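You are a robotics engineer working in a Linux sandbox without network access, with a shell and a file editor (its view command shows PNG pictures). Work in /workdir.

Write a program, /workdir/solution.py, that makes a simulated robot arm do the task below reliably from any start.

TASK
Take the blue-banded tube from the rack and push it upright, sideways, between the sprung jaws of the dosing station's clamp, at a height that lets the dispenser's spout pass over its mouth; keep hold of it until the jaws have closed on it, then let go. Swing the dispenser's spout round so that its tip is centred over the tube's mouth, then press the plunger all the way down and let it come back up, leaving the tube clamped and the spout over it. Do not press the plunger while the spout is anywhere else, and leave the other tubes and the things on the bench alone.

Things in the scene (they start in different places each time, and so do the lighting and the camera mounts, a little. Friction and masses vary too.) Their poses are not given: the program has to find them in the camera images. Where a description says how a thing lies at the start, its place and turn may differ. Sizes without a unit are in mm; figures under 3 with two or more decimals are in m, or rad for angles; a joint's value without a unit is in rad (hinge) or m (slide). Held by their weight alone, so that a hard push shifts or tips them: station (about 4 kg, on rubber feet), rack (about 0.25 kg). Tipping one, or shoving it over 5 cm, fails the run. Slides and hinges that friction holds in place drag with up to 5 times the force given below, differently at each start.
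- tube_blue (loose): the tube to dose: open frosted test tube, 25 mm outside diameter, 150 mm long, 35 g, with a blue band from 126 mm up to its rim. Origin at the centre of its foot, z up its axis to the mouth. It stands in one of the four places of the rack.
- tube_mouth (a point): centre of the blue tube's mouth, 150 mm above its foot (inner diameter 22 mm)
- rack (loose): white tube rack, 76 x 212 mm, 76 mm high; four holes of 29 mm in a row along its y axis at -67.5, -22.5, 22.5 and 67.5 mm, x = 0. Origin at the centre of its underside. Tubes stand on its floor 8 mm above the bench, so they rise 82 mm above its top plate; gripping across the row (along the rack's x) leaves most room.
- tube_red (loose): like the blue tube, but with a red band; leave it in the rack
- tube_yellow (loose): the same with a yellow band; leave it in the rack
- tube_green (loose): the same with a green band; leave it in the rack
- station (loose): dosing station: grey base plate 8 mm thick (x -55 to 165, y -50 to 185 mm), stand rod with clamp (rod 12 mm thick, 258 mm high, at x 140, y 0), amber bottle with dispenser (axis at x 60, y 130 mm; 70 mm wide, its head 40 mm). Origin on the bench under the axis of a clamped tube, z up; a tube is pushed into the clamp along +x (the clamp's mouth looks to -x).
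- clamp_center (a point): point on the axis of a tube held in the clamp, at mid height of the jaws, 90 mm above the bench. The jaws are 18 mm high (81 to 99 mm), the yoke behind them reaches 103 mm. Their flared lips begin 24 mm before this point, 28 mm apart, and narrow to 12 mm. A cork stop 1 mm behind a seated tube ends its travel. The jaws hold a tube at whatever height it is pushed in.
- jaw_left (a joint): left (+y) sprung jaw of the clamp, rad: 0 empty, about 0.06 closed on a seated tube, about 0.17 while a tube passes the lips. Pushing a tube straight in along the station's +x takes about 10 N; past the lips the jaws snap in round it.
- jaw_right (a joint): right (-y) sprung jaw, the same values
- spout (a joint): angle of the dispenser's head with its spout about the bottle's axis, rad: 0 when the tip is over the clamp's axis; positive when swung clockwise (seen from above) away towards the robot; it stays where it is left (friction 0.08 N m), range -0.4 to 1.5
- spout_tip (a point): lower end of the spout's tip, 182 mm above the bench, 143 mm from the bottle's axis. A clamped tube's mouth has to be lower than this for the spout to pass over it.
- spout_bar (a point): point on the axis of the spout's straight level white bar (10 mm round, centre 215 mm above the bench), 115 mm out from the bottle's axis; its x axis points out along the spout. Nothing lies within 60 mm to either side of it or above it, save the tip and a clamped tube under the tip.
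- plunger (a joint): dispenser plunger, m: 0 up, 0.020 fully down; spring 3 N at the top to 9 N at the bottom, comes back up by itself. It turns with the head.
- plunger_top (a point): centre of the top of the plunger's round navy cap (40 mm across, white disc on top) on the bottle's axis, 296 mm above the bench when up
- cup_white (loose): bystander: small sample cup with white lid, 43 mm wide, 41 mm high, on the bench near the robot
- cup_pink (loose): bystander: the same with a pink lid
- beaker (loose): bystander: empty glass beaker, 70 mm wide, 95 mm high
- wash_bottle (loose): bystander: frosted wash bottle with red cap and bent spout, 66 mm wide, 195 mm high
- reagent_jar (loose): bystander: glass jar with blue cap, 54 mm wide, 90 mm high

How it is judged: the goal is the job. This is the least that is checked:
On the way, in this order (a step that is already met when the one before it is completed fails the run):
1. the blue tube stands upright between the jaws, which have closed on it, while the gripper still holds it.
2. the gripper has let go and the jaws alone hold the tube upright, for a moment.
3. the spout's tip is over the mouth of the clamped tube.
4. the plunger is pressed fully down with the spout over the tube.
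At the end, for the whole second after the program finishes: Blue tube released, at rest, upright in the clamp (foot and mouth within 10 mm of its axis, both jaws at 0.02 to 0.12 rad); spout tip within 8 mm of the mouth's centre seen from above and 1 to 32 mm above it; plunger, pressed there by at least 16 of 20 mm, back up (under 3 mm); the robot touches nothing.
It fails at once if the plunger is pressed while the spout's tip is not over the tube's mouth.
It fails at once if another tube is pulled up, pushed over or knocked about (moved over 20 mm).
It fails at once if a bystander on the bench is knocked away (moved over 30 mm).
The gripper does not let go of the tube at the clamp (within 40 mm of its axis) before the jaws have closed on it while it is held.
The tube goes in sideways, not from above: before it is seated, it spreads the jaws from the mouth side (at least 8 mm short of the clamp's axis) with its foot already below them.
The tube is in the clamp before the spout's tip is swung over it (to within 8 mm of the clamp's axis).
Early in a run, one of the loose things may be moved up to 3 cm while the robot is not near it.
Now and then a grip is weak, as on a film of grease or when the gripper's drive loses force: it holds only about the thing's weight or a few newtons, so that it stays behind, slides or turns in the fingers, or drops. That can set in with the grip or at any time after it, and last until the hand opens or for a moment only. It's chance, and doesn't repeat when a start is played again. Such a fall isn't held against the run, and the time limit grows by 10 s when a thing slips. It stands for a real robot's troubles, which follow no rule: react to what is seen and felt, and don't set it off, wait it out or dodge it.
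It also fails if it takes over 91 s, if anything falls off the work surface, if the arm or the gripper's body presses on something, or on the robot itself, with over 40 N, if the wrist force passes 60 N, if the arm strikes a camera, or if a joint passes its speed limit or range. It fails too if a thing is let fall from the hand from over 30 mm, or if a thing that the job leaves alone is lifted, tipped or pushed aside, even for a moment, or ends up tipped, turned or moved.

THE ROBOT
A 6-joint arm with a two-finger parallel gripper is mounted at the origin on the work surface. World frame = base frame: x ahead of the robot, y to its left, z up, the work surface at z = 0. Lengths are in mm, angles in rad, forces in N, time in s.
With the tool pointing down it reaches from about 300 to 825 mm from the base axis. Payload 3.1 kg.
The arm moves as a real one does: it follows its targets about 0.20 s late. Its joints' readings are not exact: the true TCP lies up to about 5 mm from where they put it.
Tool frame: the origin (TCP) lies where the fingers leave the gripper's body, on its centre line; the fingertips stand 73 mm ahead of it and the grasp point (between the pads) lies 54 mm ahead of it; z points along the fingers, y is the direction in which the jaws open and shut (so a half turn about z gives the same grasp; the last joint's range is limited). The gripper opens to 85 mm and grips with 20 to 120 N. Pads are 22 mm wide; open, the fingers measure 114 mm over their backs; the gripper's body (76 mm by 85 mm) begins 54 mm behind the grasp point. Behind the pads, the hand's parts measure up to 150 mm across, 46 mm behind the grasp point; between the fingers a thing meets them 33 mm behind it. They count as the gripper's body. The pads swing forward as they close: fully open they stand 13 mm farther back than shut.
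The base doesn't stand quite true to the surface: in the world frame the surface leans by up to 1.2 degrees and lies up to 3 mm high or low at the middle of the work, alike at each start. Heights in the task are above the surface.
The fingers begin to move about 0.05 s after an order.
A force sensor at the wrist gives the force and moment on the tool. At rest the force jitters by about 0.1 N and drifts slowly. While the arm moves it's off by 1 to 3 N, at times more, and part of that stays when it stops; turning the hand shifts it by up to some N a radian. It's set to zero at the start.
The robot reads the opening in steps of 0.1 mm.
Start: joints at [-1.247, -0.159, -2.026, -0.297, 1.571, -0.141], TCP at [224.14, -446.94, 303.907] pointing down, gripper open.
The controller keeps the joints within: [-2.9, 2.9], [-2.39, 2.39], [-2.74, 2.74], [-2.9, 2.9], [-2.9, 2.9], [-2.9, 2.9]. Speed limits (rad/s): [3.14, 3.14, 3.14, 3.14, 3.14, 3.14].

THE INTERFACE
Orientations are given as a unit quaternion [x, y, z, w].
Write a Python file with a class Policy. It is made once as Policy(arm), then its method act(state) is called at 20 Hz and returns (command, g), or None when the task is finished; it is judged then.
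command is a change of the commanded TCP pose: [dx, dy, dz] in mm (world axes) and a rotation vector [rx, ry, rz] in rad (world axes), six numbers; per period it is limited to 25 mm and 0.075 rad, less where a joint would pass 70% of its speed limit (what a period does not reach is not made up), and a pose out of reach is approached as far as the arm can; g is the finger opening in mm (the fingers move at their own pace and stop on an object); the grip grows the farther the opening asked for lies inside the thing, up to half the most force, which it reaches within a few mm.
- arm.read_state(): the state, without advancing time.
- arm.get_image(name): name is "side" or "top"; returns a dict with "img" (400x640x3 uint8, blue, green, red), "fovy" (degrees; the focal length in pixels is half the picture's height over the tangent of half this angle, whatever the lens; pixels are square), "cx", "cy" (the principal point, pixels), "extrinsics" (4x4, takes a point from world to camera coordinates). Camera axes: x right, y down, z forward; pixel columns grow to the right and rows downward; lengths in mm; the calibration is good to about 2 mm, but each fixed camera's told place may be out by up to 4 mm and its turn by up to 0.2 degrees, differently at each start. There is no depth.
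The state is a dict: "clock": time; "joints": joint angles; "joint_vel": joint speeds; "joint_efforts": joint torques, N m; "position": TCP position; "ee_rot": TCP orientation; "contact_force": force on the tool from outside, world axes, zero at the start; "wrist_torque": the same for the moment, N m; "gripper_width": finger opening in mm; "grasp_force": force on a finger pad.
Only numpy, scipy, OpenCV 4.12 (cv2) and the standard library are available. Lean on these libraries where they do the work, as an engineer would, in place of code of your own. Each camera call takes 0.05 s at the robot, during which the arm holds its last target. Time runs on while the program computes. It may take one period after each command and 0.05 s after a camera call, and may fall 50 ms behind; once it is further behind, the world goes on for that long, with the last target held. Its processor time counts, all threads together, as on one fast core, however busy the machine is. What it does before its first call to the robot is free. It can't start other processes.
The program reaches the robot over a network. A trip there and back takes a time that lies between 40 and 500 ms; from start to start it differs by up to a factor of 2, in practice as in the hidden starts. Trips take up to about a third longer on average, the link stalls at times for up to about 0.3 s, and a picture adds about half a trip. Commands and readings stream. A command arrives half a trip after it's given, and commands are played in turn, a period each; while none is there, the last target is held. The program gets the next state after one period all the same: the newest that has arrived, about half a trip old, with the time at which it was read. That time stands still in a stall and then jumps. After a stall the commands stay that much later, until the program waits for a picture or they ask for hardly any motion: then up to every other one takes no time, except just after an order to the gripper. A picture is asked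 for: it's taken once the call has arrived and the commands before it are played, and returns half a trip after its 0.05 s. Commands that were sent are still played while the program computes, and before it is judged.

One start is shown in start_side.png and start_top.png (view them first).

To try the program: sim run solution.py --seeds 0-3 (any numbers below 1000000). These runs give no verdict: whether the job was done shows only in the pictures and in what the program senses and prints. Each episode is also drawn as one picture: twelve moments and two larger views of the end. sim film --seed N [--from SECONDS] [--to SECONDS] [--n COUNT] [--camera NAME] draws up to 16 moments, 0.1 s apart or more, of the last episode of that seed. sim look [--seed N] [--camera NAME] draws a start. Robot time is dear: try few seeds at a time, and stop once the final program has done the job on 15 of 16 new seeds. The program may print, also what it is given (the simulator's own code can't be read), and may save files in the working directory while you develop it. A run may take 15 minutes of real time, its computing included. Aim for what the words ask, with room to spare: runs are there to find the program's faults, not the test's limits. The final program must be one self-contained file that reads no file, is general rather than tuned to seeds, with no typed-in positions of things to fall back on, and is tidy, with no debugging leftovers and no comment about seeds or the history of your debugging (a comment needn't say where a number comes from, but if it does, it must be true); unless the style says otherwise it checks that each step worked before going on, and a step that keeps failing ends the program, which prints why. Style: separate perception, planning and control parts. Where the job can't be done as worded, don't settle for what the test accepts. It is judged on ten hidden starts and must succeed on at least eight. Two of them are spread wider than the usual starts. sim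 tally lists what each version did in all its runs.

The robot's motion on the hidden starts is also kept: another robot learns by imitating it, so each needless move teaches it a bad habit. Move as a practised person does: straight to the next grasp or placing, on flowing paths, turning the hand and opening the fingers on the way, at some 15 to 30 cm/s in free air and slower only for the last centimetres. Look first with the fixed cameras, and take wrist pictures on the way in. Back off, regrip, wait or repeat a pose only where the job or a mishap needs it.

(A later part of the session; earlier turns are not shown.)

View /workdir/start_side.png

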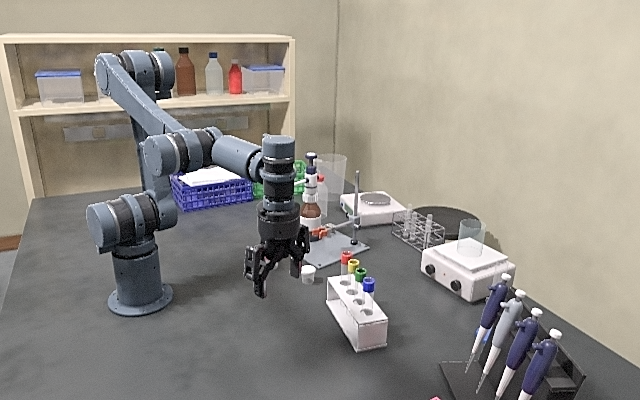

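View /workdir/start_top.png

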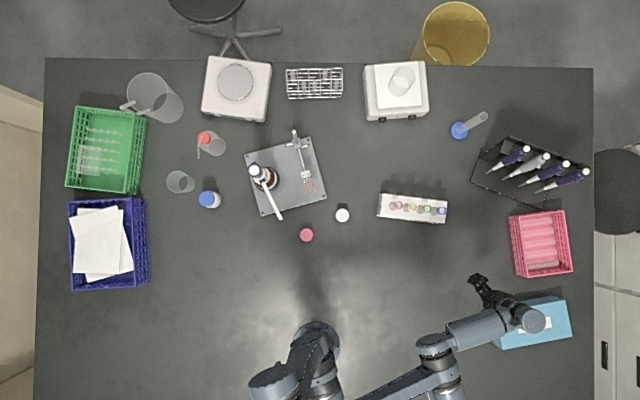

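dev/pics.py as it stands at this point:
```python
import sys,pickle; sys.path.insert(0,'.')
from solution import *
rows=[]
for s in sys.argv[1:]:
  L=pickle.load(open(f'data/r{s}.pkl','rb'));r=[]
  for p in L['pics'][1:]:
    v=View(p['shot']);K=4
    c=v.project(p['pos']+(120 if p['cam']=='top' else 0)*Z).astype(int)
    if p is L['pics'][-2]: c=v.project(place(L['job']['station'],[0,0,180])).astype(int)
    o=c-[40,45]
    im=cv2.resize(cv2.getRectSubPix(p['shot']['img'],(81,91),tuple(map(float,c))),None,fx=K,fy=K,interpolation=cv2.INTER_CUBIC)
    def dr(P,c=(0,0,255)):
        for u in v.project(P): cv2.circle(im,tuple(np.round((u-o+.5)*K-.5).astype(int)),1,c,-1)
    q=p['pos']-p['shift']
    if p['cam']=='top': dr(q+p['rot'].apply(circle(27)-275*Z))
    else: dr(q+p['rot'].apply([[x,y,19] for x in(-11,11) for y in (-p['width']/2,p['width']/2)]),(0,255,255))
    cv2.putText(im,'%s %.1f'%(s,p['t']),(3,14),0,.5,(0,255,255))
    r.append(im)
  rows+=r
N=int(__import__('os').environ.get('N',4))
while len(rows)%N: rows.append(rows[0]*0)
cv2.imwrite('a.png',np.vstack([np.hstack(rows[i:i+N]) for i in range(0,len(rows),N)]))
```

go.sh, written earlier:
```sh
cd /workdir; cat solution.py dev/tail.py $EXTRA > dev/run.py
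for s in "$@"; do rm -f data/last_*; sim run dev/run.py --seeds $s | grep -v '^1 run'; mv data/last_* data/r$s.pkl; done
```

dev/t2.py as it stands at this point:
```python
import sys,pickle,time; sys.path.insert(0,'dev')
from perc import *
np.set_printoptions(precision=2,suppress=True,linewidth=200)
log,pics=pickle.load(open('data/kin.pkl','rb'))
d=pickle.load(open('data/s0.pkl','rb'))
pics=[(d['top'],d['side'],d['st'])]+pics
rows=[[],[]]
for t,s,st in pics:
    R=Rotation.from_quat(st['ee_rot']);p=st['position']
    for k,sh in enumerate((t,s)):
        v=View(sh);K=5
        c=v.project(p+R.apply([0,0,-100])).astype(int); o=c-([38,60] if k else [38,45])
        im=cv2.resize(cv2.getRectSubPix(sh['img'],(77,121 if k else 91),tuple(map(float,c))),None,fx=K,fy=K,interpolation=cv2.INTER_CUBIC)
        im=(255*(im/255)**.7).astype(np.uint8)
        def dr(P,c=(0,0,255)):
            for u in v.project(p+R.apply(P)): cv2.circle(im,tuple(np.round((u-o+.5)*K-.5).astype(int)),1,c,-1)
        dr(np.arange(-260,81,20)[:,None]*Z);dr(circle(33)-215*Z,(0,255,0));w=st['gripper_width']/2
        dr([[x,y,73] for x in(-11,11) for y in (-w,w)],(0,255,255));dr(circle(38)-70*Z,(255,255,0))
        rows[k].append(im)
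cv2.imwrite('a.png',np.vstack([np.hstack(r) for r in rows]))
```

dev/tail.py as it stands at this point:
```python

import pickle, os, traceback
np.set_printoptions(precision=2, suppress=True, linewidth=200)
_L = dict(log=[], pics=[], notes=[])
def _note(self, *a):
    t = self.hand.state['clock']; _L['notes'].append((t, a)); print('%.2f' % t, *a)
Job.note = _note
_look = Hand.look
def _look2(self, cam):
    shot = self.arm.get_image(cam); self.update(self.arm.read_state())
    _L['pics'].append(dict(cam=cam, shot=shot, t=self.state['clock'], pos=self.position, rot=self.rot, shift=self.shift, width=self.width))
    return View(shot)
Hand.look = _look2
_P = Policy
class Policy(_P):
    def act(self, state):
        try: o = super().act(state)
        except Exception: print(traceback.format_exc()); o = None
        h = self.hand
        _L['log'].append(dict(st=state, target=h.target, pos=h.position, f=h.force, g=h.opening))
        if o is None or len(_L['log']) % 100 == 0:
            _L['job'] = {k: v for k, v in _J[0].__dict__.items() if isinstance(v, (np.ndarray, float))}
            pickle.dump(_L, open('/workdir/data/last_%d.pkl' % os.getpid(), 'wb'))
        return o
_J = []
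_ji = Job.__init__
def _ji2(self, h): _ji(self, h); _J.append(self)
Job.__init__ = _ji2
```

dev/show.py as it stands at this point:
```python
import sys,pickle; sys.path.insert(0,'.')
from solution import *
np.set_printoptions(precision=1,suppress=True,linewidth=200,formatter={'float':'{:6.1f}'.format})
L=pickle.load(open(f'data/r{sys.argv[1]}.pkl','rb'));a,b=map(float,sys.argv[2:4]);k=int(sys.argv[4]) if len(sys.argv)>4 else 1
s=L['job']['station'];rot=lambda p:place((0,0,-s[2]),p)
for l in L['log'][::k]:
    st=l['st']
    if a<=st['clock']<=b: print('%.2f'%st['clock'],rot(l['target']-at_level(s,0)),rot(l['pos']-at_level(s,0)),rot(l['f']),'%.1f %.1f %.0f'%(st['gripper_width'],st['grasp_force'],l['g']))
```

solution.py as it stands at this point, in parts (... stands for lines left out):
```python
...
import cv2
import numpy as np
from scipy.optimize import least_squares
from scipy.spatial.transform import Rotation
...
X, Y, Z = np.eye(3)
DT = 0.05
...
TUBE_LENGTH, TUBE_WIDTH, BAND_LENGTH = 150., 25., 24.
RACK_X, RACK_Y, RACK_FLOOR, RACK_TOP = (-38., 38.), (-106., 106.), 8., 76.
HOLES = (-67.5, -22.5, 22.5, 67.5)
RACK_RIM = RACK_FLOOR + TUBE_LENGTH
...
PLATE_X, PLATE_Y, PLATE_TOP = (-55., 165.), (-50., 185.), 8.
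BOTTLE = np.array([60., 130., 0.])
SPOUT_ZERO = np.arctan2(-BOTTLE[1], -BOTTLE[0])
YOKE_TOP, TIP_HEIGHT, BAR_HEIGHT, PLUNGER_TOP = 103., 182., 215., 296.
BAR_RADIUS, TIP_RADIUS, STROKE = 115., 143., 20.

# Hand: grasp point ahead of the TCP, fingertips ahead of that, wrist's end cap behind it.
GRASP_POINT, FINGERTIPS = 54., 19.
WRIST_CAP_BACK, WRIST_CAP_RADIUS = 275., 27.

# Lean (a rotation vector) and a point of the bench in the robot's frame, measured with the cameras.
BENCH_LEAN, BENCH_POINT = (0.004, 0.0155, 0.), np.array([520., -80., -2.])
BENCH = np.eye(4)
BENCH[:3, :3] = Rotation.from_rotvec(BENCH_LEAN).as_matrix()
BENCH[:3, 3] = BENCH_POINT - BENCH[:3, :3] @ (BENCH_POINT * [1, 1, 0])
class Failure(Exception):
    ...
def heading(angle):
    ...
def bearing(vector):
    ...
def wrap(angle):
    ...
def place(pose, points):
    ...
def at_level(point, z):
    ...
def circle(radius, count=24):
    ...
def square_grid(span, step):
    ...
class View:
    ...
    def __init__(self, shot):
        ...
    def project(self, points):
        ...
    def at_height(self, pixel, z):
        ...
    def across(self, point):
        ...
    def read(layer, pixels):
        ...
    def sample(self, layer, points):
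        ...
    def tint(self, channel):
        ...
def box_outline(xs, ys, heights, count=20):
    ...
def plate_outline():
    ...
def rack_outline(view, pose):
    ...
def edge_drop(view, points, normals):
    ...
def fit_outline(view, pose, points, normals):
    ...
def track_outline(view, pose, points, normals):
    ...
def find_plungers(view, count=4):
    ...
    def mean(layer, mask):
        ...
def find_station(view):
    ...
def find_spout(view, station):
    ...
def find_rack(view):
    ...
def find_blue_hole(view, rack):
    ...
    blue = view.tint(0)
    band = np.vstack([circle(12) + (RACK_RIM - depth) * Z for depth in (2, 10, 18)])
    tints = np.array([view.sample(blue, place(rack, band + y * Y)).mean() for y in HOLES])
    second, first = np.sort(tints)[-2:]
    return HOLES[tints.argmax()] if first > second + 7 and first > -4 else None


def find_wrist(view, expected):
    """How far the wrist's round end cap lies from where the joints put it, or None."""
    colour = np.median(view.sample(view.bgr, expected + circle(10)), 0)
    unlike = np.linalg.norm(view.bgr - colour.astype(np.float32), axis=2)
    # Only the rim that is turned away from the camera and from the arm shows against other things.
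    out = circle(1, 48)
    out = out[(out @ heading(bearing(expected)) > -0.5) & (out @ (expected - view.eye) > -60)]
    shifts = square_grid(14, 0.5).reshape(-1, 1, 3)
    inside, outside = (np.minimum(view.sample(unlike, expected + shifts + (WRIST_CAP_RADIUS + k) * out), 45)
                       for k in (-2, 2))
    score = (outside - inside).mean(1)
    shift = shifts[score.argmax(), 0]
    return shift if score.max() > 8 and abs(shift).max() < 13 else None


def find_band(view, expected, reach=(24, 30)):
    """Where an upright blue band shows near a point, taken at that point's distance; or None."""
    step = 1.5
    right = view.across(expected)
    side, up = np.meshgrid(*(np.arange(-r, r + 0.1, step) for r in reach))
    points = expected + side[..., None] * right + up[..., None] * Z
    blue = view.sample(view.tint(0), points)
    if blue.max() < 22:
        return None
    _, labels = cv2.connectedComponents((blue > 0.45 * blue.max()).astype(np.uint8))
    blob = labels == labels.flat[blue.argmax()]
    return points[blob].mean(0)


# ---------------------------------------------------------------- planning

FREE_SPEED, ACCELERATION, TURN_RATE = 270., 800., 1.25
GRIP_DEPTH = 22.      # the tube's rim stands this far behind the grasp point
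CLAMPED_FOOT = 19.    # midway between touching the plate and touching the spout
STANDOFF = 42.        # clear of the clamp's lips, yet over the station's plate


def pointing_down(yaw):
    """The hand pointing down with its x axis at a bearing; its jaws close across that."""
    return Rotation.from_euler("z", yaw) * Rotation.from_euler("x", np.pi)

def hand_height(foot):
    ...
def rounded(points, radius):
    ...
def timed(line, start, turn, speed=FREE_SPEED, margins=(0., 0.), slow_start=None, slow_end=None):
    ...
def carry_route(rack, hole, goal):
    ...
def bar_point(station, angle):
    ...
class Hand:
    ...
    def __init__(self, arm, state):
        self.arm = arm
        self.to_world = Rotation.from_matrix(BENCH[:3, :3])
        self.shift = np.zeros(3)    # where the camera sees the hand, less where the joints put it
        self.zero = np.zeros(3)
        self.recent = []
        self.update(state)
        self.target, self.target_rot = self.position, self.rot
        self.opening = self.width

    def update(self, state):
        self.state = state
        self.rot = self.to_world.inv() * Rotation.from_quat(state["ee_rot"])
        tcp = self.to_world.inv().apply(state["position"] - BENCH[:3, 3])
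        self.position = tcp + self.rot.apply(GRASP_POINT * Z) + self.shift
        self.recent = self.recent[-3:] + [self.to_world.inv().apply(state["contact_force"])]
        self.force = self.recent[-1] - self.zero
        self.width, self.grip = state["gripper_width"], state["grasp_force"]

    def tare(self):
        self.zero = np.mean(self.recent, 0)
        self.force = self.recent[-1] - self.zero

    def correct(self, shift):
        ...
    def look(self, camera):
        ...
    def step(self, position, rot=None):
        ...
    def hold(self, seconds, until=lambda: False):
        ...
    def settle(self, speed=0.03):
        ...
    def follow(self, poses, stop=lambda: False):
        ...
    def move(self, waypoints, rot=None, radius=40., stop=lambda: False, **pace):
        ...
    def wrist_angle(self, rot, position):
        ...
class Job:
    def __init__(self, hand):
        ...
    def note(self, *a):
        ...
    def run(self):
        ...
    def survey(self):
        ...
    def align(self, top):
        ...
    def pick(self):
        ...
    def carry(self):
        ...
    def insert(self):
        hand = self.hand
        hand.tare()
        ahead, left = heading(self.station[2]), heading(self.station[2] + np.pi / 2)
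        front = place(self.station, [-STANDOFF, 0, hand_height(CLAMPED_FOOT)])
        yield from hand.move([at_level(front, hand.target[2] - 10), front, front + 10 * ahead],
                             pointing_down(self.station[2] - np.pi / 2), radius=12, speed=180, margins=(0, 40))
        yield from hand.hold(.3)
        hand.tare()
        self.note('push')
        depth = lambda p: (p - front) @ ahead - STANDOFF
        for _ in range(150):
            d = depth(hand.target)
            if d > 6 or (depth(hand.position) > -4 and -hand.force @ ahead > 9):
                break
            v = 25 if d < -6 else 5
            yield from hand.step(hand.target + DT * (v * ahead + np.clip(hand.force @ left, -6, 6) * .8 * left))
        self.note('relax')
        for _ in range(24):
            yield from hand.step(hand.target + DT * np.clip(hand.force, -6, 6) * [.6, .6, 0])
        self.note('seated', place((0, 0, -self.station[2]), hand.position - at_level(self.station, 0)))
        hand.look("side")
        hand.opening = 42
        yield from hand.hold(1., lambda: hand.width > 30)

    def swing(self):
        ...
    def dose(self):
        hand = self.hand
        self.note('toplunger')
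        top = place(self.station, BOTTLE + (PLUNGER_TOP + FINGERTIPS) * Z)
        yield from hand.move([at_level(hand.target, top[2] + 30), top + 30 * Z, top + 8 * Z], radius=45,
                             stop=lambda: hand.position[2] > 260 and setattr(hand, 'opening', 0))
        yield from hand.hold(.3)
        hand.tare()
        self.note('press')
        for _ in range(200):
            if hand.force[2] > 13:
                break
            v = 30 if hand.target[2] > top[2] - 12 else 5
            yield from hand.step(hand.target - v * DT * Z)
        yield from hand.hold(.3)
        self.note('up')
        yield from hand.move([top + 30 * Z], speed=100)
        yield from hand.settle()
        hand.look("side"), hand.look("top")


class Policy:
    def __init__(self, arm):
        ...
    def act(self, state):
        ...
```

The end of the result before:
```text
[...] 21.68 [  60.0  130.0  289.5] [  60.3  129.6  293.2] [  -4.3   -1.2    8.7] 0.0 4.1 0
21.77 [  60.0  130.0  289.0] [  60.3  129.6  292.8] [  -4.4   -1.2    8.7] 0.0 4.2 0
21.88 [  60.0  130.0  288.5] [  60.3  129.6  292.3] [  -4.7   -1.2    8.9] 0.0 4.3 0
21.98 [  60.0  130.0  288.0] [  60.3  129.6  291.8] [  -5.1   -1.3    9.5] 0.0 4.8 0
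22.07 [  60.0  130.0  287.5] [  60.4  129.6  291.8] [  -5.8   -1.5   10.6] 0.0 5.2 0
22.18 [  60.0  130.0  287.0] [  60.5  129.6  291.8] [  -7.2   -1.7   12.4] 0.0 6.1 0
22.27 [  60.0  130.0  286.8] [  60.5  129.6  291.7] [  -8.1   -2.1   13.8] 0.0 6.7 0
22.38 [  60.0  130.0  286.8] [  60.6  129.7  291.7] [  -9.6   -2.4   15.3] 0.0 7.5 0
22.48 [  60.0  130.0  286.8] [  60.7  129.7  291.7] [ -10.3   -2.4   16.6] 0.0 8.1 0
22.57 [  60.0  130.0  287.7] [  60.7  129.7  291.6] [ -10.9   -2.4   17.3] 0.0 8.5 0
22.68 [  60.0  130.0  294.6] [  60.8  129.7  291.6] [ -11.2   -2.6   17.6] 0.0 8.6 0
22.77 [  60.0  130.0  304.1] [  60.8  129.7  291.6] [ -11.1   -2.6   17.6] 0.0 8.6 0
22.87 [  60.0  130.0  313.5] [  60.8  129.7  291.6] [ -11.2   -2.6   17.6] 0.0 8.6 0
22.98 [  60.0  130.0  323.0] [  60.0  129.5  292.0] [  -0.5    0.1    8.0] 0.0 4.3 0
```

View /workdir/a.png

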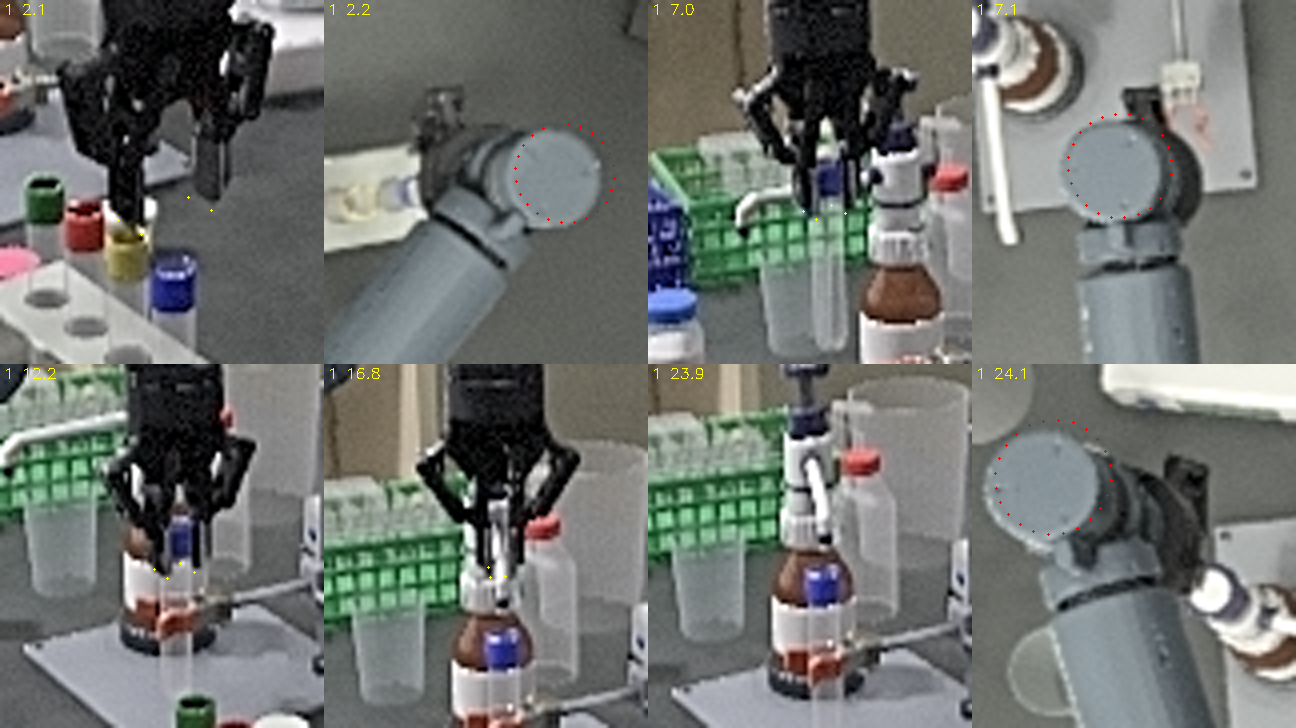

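```bash
cd /workdir; python3 - <<'E'
import re
s=open('solution.py').read()
a=s.index('def find_wrist');b=s.index('def find_band')
s=s[:a]+'''def find_wrist(view, expected):
    """How far the wrist's round end cap lies from where the joints put it, or None."""
    colour = np.median(view.sample(view.bgr, expected + circle(10)), 0)
    # Only the rim that is turned away from the camera and from the arm shows against other things.
    out = circle(1, 48)
    out = out[(out @ heading(bearing(expected)) > -0.7) & (out @ (expected - view.eye) > -70)]
    shifts = square_grid(13, 0.5).reshape(-1, 1, 3)
    face, inside, outside = (view.sample(view.bgr, expected + shifts + (WRIST_CAP_RADIUS + k) * out)
                             for k in (-5, -1.5, 1.5))
    score = (np.sqrt(np.linalg.norm(inside - outside, axis=2))
             - np.minimum(np.linalg.norm(face - colour, axis=2), 60) / 15).mean(1)
    shift = shifts[score.argmax(), 0]
    return shift if score.max() > 3 and abs(shift).max() < 12.5 else None


'''+s[b:]
open('solution.py','w').write(s)
E
cat > dev/t4.py <<'E'
import sys,pickle; sys.path.insert(0,'.')
import solution as S
from solution import *
np.set_printoptions(precision=1,suppress=True,linewidth=200,formatter={'float':'{:6.2f}'.format})
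L=pickle.load(open('data/r1.pkl','rb'))
for r in (26,27,28):
  S.WRIST_CAP_RADIUS=r
  print(r,[find_wrist(View(p['shot']),p['pos']-p['shift']-p['rot'].apply(275*Z)) for p in L['pics'][1:] if p['cam']=='top'])
  o=[]
  for t,s,st in pickle.load(open('data/kin.pkl','rb'))[1]:
    h=Hand(None,st);o.append(find_wrist(View(t),h.position-h.rot.apply(275*Z)))
  print(o)
s=L['job']['station'];rot=lambda p:place((0,0,-s[2]),p)
t0=None
for l in L['log'][::2]:
    st=l['st']
    if 7.05<st['clock']<12.7:
        if t0 is None: t0=st
        print('%.2f'%st['clock'],rot(l['pos']-at_level(s,0)),rot(st['contact_force']-t0['contact_force']),rot(st['wrist_torque']-t0['wrist_torque']))
E
python3 dev/t4.py; sim tally | tail -3
```

```text
26 [array([ -2.50,   6.50,   0.00]), array([ -2.50,   5.00,   0.00]), array([ -4.50,   6.00,   0.00])]
[array([  5.50,   3.00,   0.00]), array([  5.50,   2.50,   0.00]), array([  9.00,   8.00,   0.00]), array([  3.50,   0.50,   0.00])]
27 [array([ -3.00,   7.50,   0.00]), array([ -3.00,   4.50,   0.00]), array([ -4.50,   5.00,   0.00])]
[array([  5.00,   4.00,   0.00]), array([  4.50,   2.50,   0.00]), array([  9.00,   9.50,   0.00]), array([  3.00,   1.50,   0.00])]
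28 [array([ -3.00,   9.00,   0.00]), array([ -4.00,   4.00,   0.00]), array([ -4.50,   4.00,   0.00])]
[array([  4.00,   4.50,   0.00]), array([  3.50,   3.00,   0.00]), None, array([  2.50,   3.00,   0.00])]
7.14 [-68.10   4.51 251.36] [  0.00   0.00   0.00] [  0.00   0.00   0.00]
7.25 [-68.02   4.56 251.25] [ -0.18  -0.04   0.05] [  0.01   0.01   0.01]
7.34 [-67.27   4.53 249.98] [ -0.69  -0.02   0.56] [ -0.01   0.02  -0.00]
7.45 [-64.11   4.54 244.40] [ -0.56   0.24  -0.13] [  0.01   0.05   0.01]
7.54 [-55.86   3.55 241.58] [ -0.34  -0.02   0.98] [ -0.01  -0.03   0.01]
7.64 [-48.24   2.33 234.08] [ -0.85   0.04  -1.09] [ -0.01   0.01   0.01]
7.75 [-42.14   1.66 223.55] [ -0.28  -0.73   1.41] [ -0.01  -0.02   0.01]
7.84 [-41.07   1.44 208.40] [ -0.54   0.87   0.64] [  0.01  -0.01   0.01]
7.94 [-40.51   0.94 191.39] [ -0.37  -0.28   1.06] [ -0.05   0.19   0.02]
8.04 [-40.15   0.00 174.53] [ -1.22   0.28  -0.62] [ -0.05   0.12   0.00]
8.15 [-38.62  -0.82 159.50] [ -2.90  -1.91   0.05] [ -0.36   0.71   0.03]
8.24 [-35.35  -1.84 152.88] [ -1.65  -0.97   0.14] [ -0.37   0.37   0.02]
8.35 [-33.21  -5.34 148.74] [ -1.52  -1.92   0.05] [ -0.40   0.28   0.02]
8.45 [-32.69  -4.00 147.42] [ -1.17  -1.04   0.32] [ -0.37   0.29   0.03]
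8.55 [-32.37  -4.64 146.79] [ -1.22  -2.18   0.53] [ -0.47   0.26   0.02]
8.65 [-32.49  -3.96 145.36] [ -1.70  -2.05   0.02] [ -0.45   0.26   0.01]
8.74 [-31.08  -3.00 145.01] [ -1.98  -2.06  -0.43] [ -0.44   0.42   0.04]
8.84 [-28.43  -2.16 145.72] [ -2.44  -2.42  -0.02] [ -0.50   0.54   0.03]
8.93 [-25.96  -1.64 146.16] [ -3.39  -2.21  -0.50] [ -0.55   0.68   0.03]
9.04 [-23.25  -1.25 146.28] [ -4.88  -2.68  -0.23] [ -0.62   1.12   0.06]
9.13 [-20.70  -1.26 146.58] [ -3.59  -2.91  -0.09] [ -0.71   0.76   0.06]
9.24 [-17.48  -1.31 147.24] [ -2.14  -3.18  -0.07] [ -0.80   0.52   0.04]
9.34 [-14.64  -1.34 147.67] [ -1.65  -3.69  -0.18] [ -0.87   0.29   0.04]
9.44 [-11.90  -1.34 147.97] [ -0.76  -4.04   0.04] [ -0.96   0.10   0.03]
9.55 [ -8.98  -1.23 148.23] [  0.43  -3.63  -0.03] [ -0.95  -0.10   0.02]
9.65 [ -6.72  -1.22 148.27] [  0.60  -4.21   0.10] [ -0.97  -0.14   0.03]
9.74 [ -6.29  -1.26 147.35] [ -2.99  -4.67   1.57] [ -1.09   0.69   0.04]
9.84 [ -6.01  -1.25 146.64] [ -5.58  -4.87   1.87] [ -1.12   1.25   0.05]
9.94 [ -5.74  -1.24 146.19] [ -6.70  -4.73   1.54] [ -1.11   1.50   0.07]
10.05 [ -5.42  -1.23 145.88] [ -7.15  -4.70   1.67] [ -1.11   1.67   0.06]
10.15 [ -5.11  -1.22 145.65] [ -7.79  -4.88   1.64] [ -1.13   1.77   0.09]
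10.25 [ -4.80  -1.24 145.45] [ -8.29  -4.99   1.49] [ -1.14   1.90   0.07]
10.35 [ -4.48  -1.25 145.26] [ -8.85  -5.15   1.48] [ -1.18   2.02   0.09]
10.44 [ -4.17  -1.25 145.11] [ -9.03  -5.03   1.41] [ -1.18   2.07   0.10]
10.55 [ -3.79  -1.49 144.90] [ -9.33  -5.12   0.98] [ -1.15   2.14   0.10]
10.64 [ -3.42  -1.86 144.75] [ -9.31  -5.43   0.67] [ -1.22   2.16   0.09]
10.74 [ -2.99  -2.22 144.65] [ -9.77  -5.29   0.90] [ -1.22   2.26   0.11]
10.85 [ -2.63  -2.36 144.53] [-12.11  -4.40   2.44] [ -1.07   2.77   0.13]
10.94 [ -2.37  -2.46 144.44] [-13.98  -4.06   3.82] [ -0.97   3.24   0.13]
11.04 [ -2.25  -2.57 144.38] [-14.71  -3.75   4.15] [ -0.85   3.39   0.12]
11.14 [ -2.24  -2.62 144.36] [-14.74  -3.55   4.08] [ -0.83   3.41   0.14]
11.24 [ -2.24  -2.71 144.34] [-14.92  -3.29   3.94] [ -0.77   3.43   0.14]
11.35 [ -2.22  -2.77 144.34] [-14.98  -3.07   4.00] [ -0.70   3.48   0.16]
11.44 [ -2.21  -2.83 144.34] [-15.17  -3.01   4.10] [ -0.66   3.49   0.15]
11.54 [ -2.20  -2.88 144.34] [-15.37  -2.67   4.18] [ -0.61   3.52   0.16]
11.63 [ -2.20  -2.95 144.32] [-15.29  -2.59   3.99] [ -0.58   3.51   0.15]
11.74 [ -2.20  -3.03 144.30] [-15.26  -2.38   3.93] [ -0.52   3.53   0.16]
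11.84 [ -2.19  -3.07 144.30] [-15.45  -2.22   4.00] [ -0.49   3.55   0.16]
11.95 [ -2.24  -3.11 144.38] [-13.99  -1.98   1.14] [ -0.46   3.23   0.15]
12.21 [ -2.80  -4.19 144.44] [ -9.64  -4.13  -0.63] [ -1.00   2.23   0.10]
12.31 [ -2.38  -3.73 144.94] [ -0.14  -0.51  -1.51] [ -0.09   0.08   0.02]
12.41 [ -2.32  -2.36 146.32] [ -0.41  -0.05  -0.02] [ -0.00   0.01   0.01]
12.52 [ -2.96  -1.58 146.99] [ -0.20   0.21   0.51] [  0.00  -0.00   0.01]
12.61 [ -2.98  -1.37 148.75] [  0.11   0.65  -0.11] [  0.04  -0.01   0.01]
version 3, dev/probe.py: 12 runs, on seeds 0-4,6-8,14,18,20-21; peak wrist force 0 N, highest fall 0 mm, largest shift of a thing to be left alone 0 mm
version 4, dev/run.py: 1 runs, on seeds 1; peak wrist force 21 N, highest fall 0 mm, largest shift of a thing to be left alone 2 mm
The program as it stands hasn't run.
```

```bash
cd /workdir; python3 - <<'E'
s=open('solution.py').read()
s=s.replace("WRIST_CAP_RADIUS = 275., 27.","WRIST_CAP_RADIUS = 275., 26.5\nJAW_LEVER = 0.228")
s=s.replace("self.zero = np.zeros(3)","self.zero = np.zeros((2, 3))")
s=s.replace('''[self.to_world.inv().apply(state["contact_force"])]
        self.force = self.recent[-1] - self.zero''','''[self.to_world.inv().apply([state["contact_force"], state["wrist_torque"]])]
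        self.force, self.torque = self.recent[-1] - self.zero''')
s=s.replace('''0)
        self.force = self.recent[-1] - self.zero''','''0)
        self.force, self.torque = self.recent[-1] - self.zero''')
s=s.replace("STANDOFF = 42. ","STANDOFF = 50. ")
a=s.index("        front = place(self.station, [-STANDOFF");b=s.index("        self.note('seated'")
s=s[:a]+'''        front = place(self.station, [-34, 0, hand_height(CLAMPED_FOOT)])
        yield from hand.move([place(self.station, [-STANDOFF, 0, hand_height(60)]), front - 8 * ahead, front],
                             pointing_down(self.station[2] - np.pi / 2), radius=14, speed=170, margins=(0, 40), slow_end=(12, 40))
        self.note('push')
        depth = lambda p: (p - front) @ ahead - 34
        felt = lambda: np.cross(Z, hand.torque) / JAW_LEVER
        peak, trough = 0, np.inf
        for _ in range(150):
            d = depth(hand.target)
            resist = -felt() @ ahead
            if depth(hand.position) > -12:
                trough = min(trough, resist)
            else:
                peak = max(peak, resist)
            if d > 12 or (depth(hand.position) > -7 and resist > trough + 3.5):
                break
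            v = 30 if d < -4 else 8
            yield from hand.step(hand.target + DT * (v * ahead + np.clip(felt() @ left, -4, 4) * 2 * left))
        self.note('relax', peak, trough, place((0, 0, -self.station[2]), hand.position - at_level(self.station, 0)))
        yield from hand.step(hand.target + (depth(hand.position) - 1 - depth(hand.target)) * ahead)
        calm = 0
        for _ in range(50):
            f = felt()
            calm = calm + 1 if abs(f @ left) < .8 and -3 < f @ ahead < 1.5 else 0
            if calm > 3:
                break
            yield from hand.step(hand.target + DT * np.clip(f + ahead, -3, 3) * 2)
        self.note('f', felt() @ ahead, felt() @ left)
'''+s[b:]
s=s.replace('''            v = 30 if hand.target[2] > top[2] - 12 else 5''','''            v = 30 if hand.target[2] > top[2] - 20 else 8''')
s=s.replace('''        yield from hand.hold(.3)
        self.note('up')''','''        self.note('up', hand.position - top, hand.force)''')
open('solution.py','w').write(s)
t=open('dev/tail.py').read().replace("f=h.force,","f=h.force, tq=h.torque,");open('dev/tail.py','w').write(t)
t=open('dev/show.py').read().replace("rot(l['f']),","rot(l['f']),rot(np.cross(Z,l['tq'])/.228)[:2],");open('dev/show.py','w').write(t)
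E
bash dev/go.sh 0 3 6 8 20 21; N=6 python3 dev/pics.py 0 3 6
```

View /workdir/a.png

```text
seed 0: ran (24.24 s, 0.14 s of it while the program computed)
  peaks (forces smoothed over 0.04 s; joint_speed as a share of its limit): {'wrist_N': 20.7, 'joint_speed': 0.52}
  printed:
    0.16 survey [540.95 -33.21  -0.73] [ 449.2  -184.86    0.4 ] 1.1021884106269246 22.5
    2.73 resync [ 2.2  -2.57  5.14]
    2.73 wrist [4.  2.5 0. ] [0. 0. 0.]
    2.73 rack [-0.67 -0.13  0.  ] 0.7125
    2.73 side [-3.39  1.6  -4.88]
    3.79 close
    4.38 carry
    7.12 wrist [-1.5 -1.   0. ] [4.  2.5 0. ]
    7.12 station [  2.89 -16.95  -0.  ] 0.8125
    7.12 band [ 1.29 -0.59  0.75]
    8.29 push
    9.59 relax 4.435959439089546 -2.461204047582696 [ -1.55  -5.21 148.35]
    12.13 f -6.091560988947306 -1.8989387538067657
    12.13 seated [ -0.57  -3.2  146.08]
    12.64 tospout
    15.29 swing
    17.50 toplunger
    19.11 press
    21.21 up [  0.86  -0.37 -23.34] [-7.21  0.67 13.56]
seed 0 drawn, picture: /workdir/pics/film_16_0.png
seed 3: ran (24.27 s, 0.09 s of it while the program computed)
  peaks (forces smoothed over 0.04 s; joint_speed as a share of its limit): {'wrist_N': 22.42, 'joint_speed': 0.49}
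  printed:
    0.16 survey [599.43 -59.77   0.2 ] [ 462.22 -312.32   -0.49] 1.155993602000117 22.5
    2.58 resync [ 1.88 -1.98  5.18]
    2.58 wrist [1.5 0.  0. ] [0. 0. 0.]
    2.58 rack [-0.34  0.03 -0.  ] 0.775
    2.58 side [-1.57  0.96  3.64]
    3.64 close
    4.23 carry
    7.08 wrist [-1.  -0.5  0. ] [1.5 0.  0. ]
    7.08 station [21.38 -8.46  0.  ] 0.7875
    7.08 band [ 6.39 -3.57 -7.4 ]
    8.18 push
    9.63 relax 5.991515699563964 -2.378252309112972 [ -2.48   1.   148.12]
    12.18 f -2.1287961937848072 1.1259474086239472
    12.18 seated [ -1.47  -1.76 145.95]
    12.68 tospout
    15.23 swing
    17.62 toplunger
    19.21 press
    21.27 up [  0.29  -0.52 -23.28] [-9.48 -0.21 13.12]
seed 3 drawn, picture: /workdir/pics/film_17_3.png
seed 6: ran (24.67 s, 0.11 s of it while the program computed)
  peaks (forces smoothed over 0.04 s; joint_speed as a share of its limit): {'wrist_N': 25.74, 'joint_speed': 0.41}
  printed:
    0.12 survey [567.64   1.61   0.21] [ 622.77 -307.73   -0.45] 0.8455196173306853 -22.5
    3.03 resync [ 1.49 -2.83  5.37]
    3.03 wrist [-0.5 -1.   0. ] [0. 0. 0.]
    3.03 rack [-0.69 -1.05  0.  ] 0.55
    3.03 side [-3.24  2.47  6.06]
    4.02 close
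    4.58 carry
    7.63 wrist [-2.   0.5  0. ] [-0.5 -1.   0. ]
    7.63 station [23.28 -2.48 -0.  ] 0.75
    7.63 band [12.08 -5.68 -5.33]
    8.73 push
    10.19 relax 6.620851419433006 -2.294813855638331 [ -1.56   0.6  147.45]
    12.73 f -6.121164854896376 1.3735611992698624
    12.73 seated [ -0.68  -0.88 146.09]
    13.22 tospout
    16.11 swing
    17.99 toplunger
    19.59 press
    21.69 up [  0.77   0.25 -23.26] [-9.26 -0.56 13.7 ]
seed 6 drawn, picture: /workdir/pics/film_18_6.png
seed 8: ran (24.14 s, 0.12 s of it while the program computed)
  peaks (forces smoothed over 0.04 s; joint_speed as a share of its limit): {'wrist_N': 25.67, 'joint_speed': 0.44}
  printed:
    0.12 survey [569.75  67.75   0.28] [ 536.03 -363.93   -0.19] 1.2934794354294388 22.5
    2.73 resync [ 1.95 -2.57  5.3 ]
    2.73 wrist [ 0.  -2.5  0. ] [0. 0. 0.]
    2.73 rack [ -3.17 -15.64  -0.  ] 0.525
    2.73 side [-4.24  2.9   4.3 ]
    3.72 close
    4.33 carry
    7.67 wrist [0.5 0.5 0. ] [ 0.  -2.5  0. ]
    7.67 station [16.17  3.    0.  ] 0.8
    7.67 band None
    8.76 push
    11.81 relax 9.892090931835797 -0.06679262459115105 [  8.56   0.24 147.01]
    12.02 f -0.04117016751570894 -0.04267737191541523
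    12.02 seated [ 10.22   0.23 147.  ]
    12.66 tospout
    15.10 swing
    17.37 toplunger
    18.96 press
    21.12 up [  0.43  -0.07 -23.23] [-9.09 -2.33 13.51]
seed 8 drawn, picture: /workdir/pics/film_19_8.png
seed 20: ran (24.54 s, 0.1 s of it while the program computed)
  peaks (forces smoothed over 0.04 s; joint_speed as a share of its limit): {'wrist_N': 20.67, 'joint_speed': 0.45}
  printed:
    0.14 survey [489.53  46.2   -0.34] [ 463.83 -449.48   -0.14] 1.2215088514463635 22.5
    2.45 resync [ 1.49 -3.14  5.25]
    2.45 wrist [ 0. -5.  0.] [0. 0. 0.]
    2.45 rack [ -3.36 -21.41  -0.  ] 0.625
    2.45 side [-9.01  6.25  9.45]
    3.45 close
    4.65 carry
    8.43 wrist [-1.  2.  0.] [ 0. -5.  0.]
    8.43 station [ -0.85 -23.21  -0.  ] 0.725
    8.43 band None
    9.53 push
    12.58 relax 0.06492188441397842 -0.09295893863856286 [ 10.29   0.23 147.04]
    12.78 f 0.10998969714779151 -0.07098756971246242
    12.78 seated [ 11.66   0.17 147.05]
    13.28 tospout
    15.78 swing
    18.04 toplunger
    19.64 press
    21.64 up [  1.1    0.37 -23.23] [-8.24 -0.84 13.03]
seed 20 drawn, picture: /workdir/pics/film_20_20.png
seed 21: ran (23.47 s, 0.11 s of it while the program computed)
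  peaks (forces smoothed over 0.04 s; joint_speed as a share of its limit): {'wrist_N': 20.36, 'joint_speed': 0.45}
  printed:
    0.12 survey [487.25 122.02  -0.51] [ 568.36 -145.25    0.17] 1.2646464587052793 22.5
    3.03 resync [ 1.92 -2.6   5.18]
    3.03 wrist [4. 4. 0.] [0. 0. 0.]
    3.03 rack [0.19 0.23 0.  ] 0.725
    3.03 side [-1.87  1.1  -5.09]
    4.03 close
    4.58 carry
    7.62 wrist [-0.5  0.   0. ] [4. 4. 0.]
    7.62 station [ 15.81 -25.69  -0.  ] 0.775
    7.62 band [ 0.87 -0.32 -0.51]
    8.73 push
    10.03 relax 4.147674367573716 -2.122779295940358 [ -1.26  -4.57 147.95]
    11.82 f -0.9664192273613552 -0.4191927095557872
    11.82 seated [ -1.14  -5.02 145.84]
    12.22 tospout
    14.68 swing
    16.91 toplunger
    18.50 press
    20.56 up [  0.98  -0.12 -23.28] [-7.39 -1.31 13.76]
seed 21 drawn, picture: /workdir/pics/film_21_21.png
```

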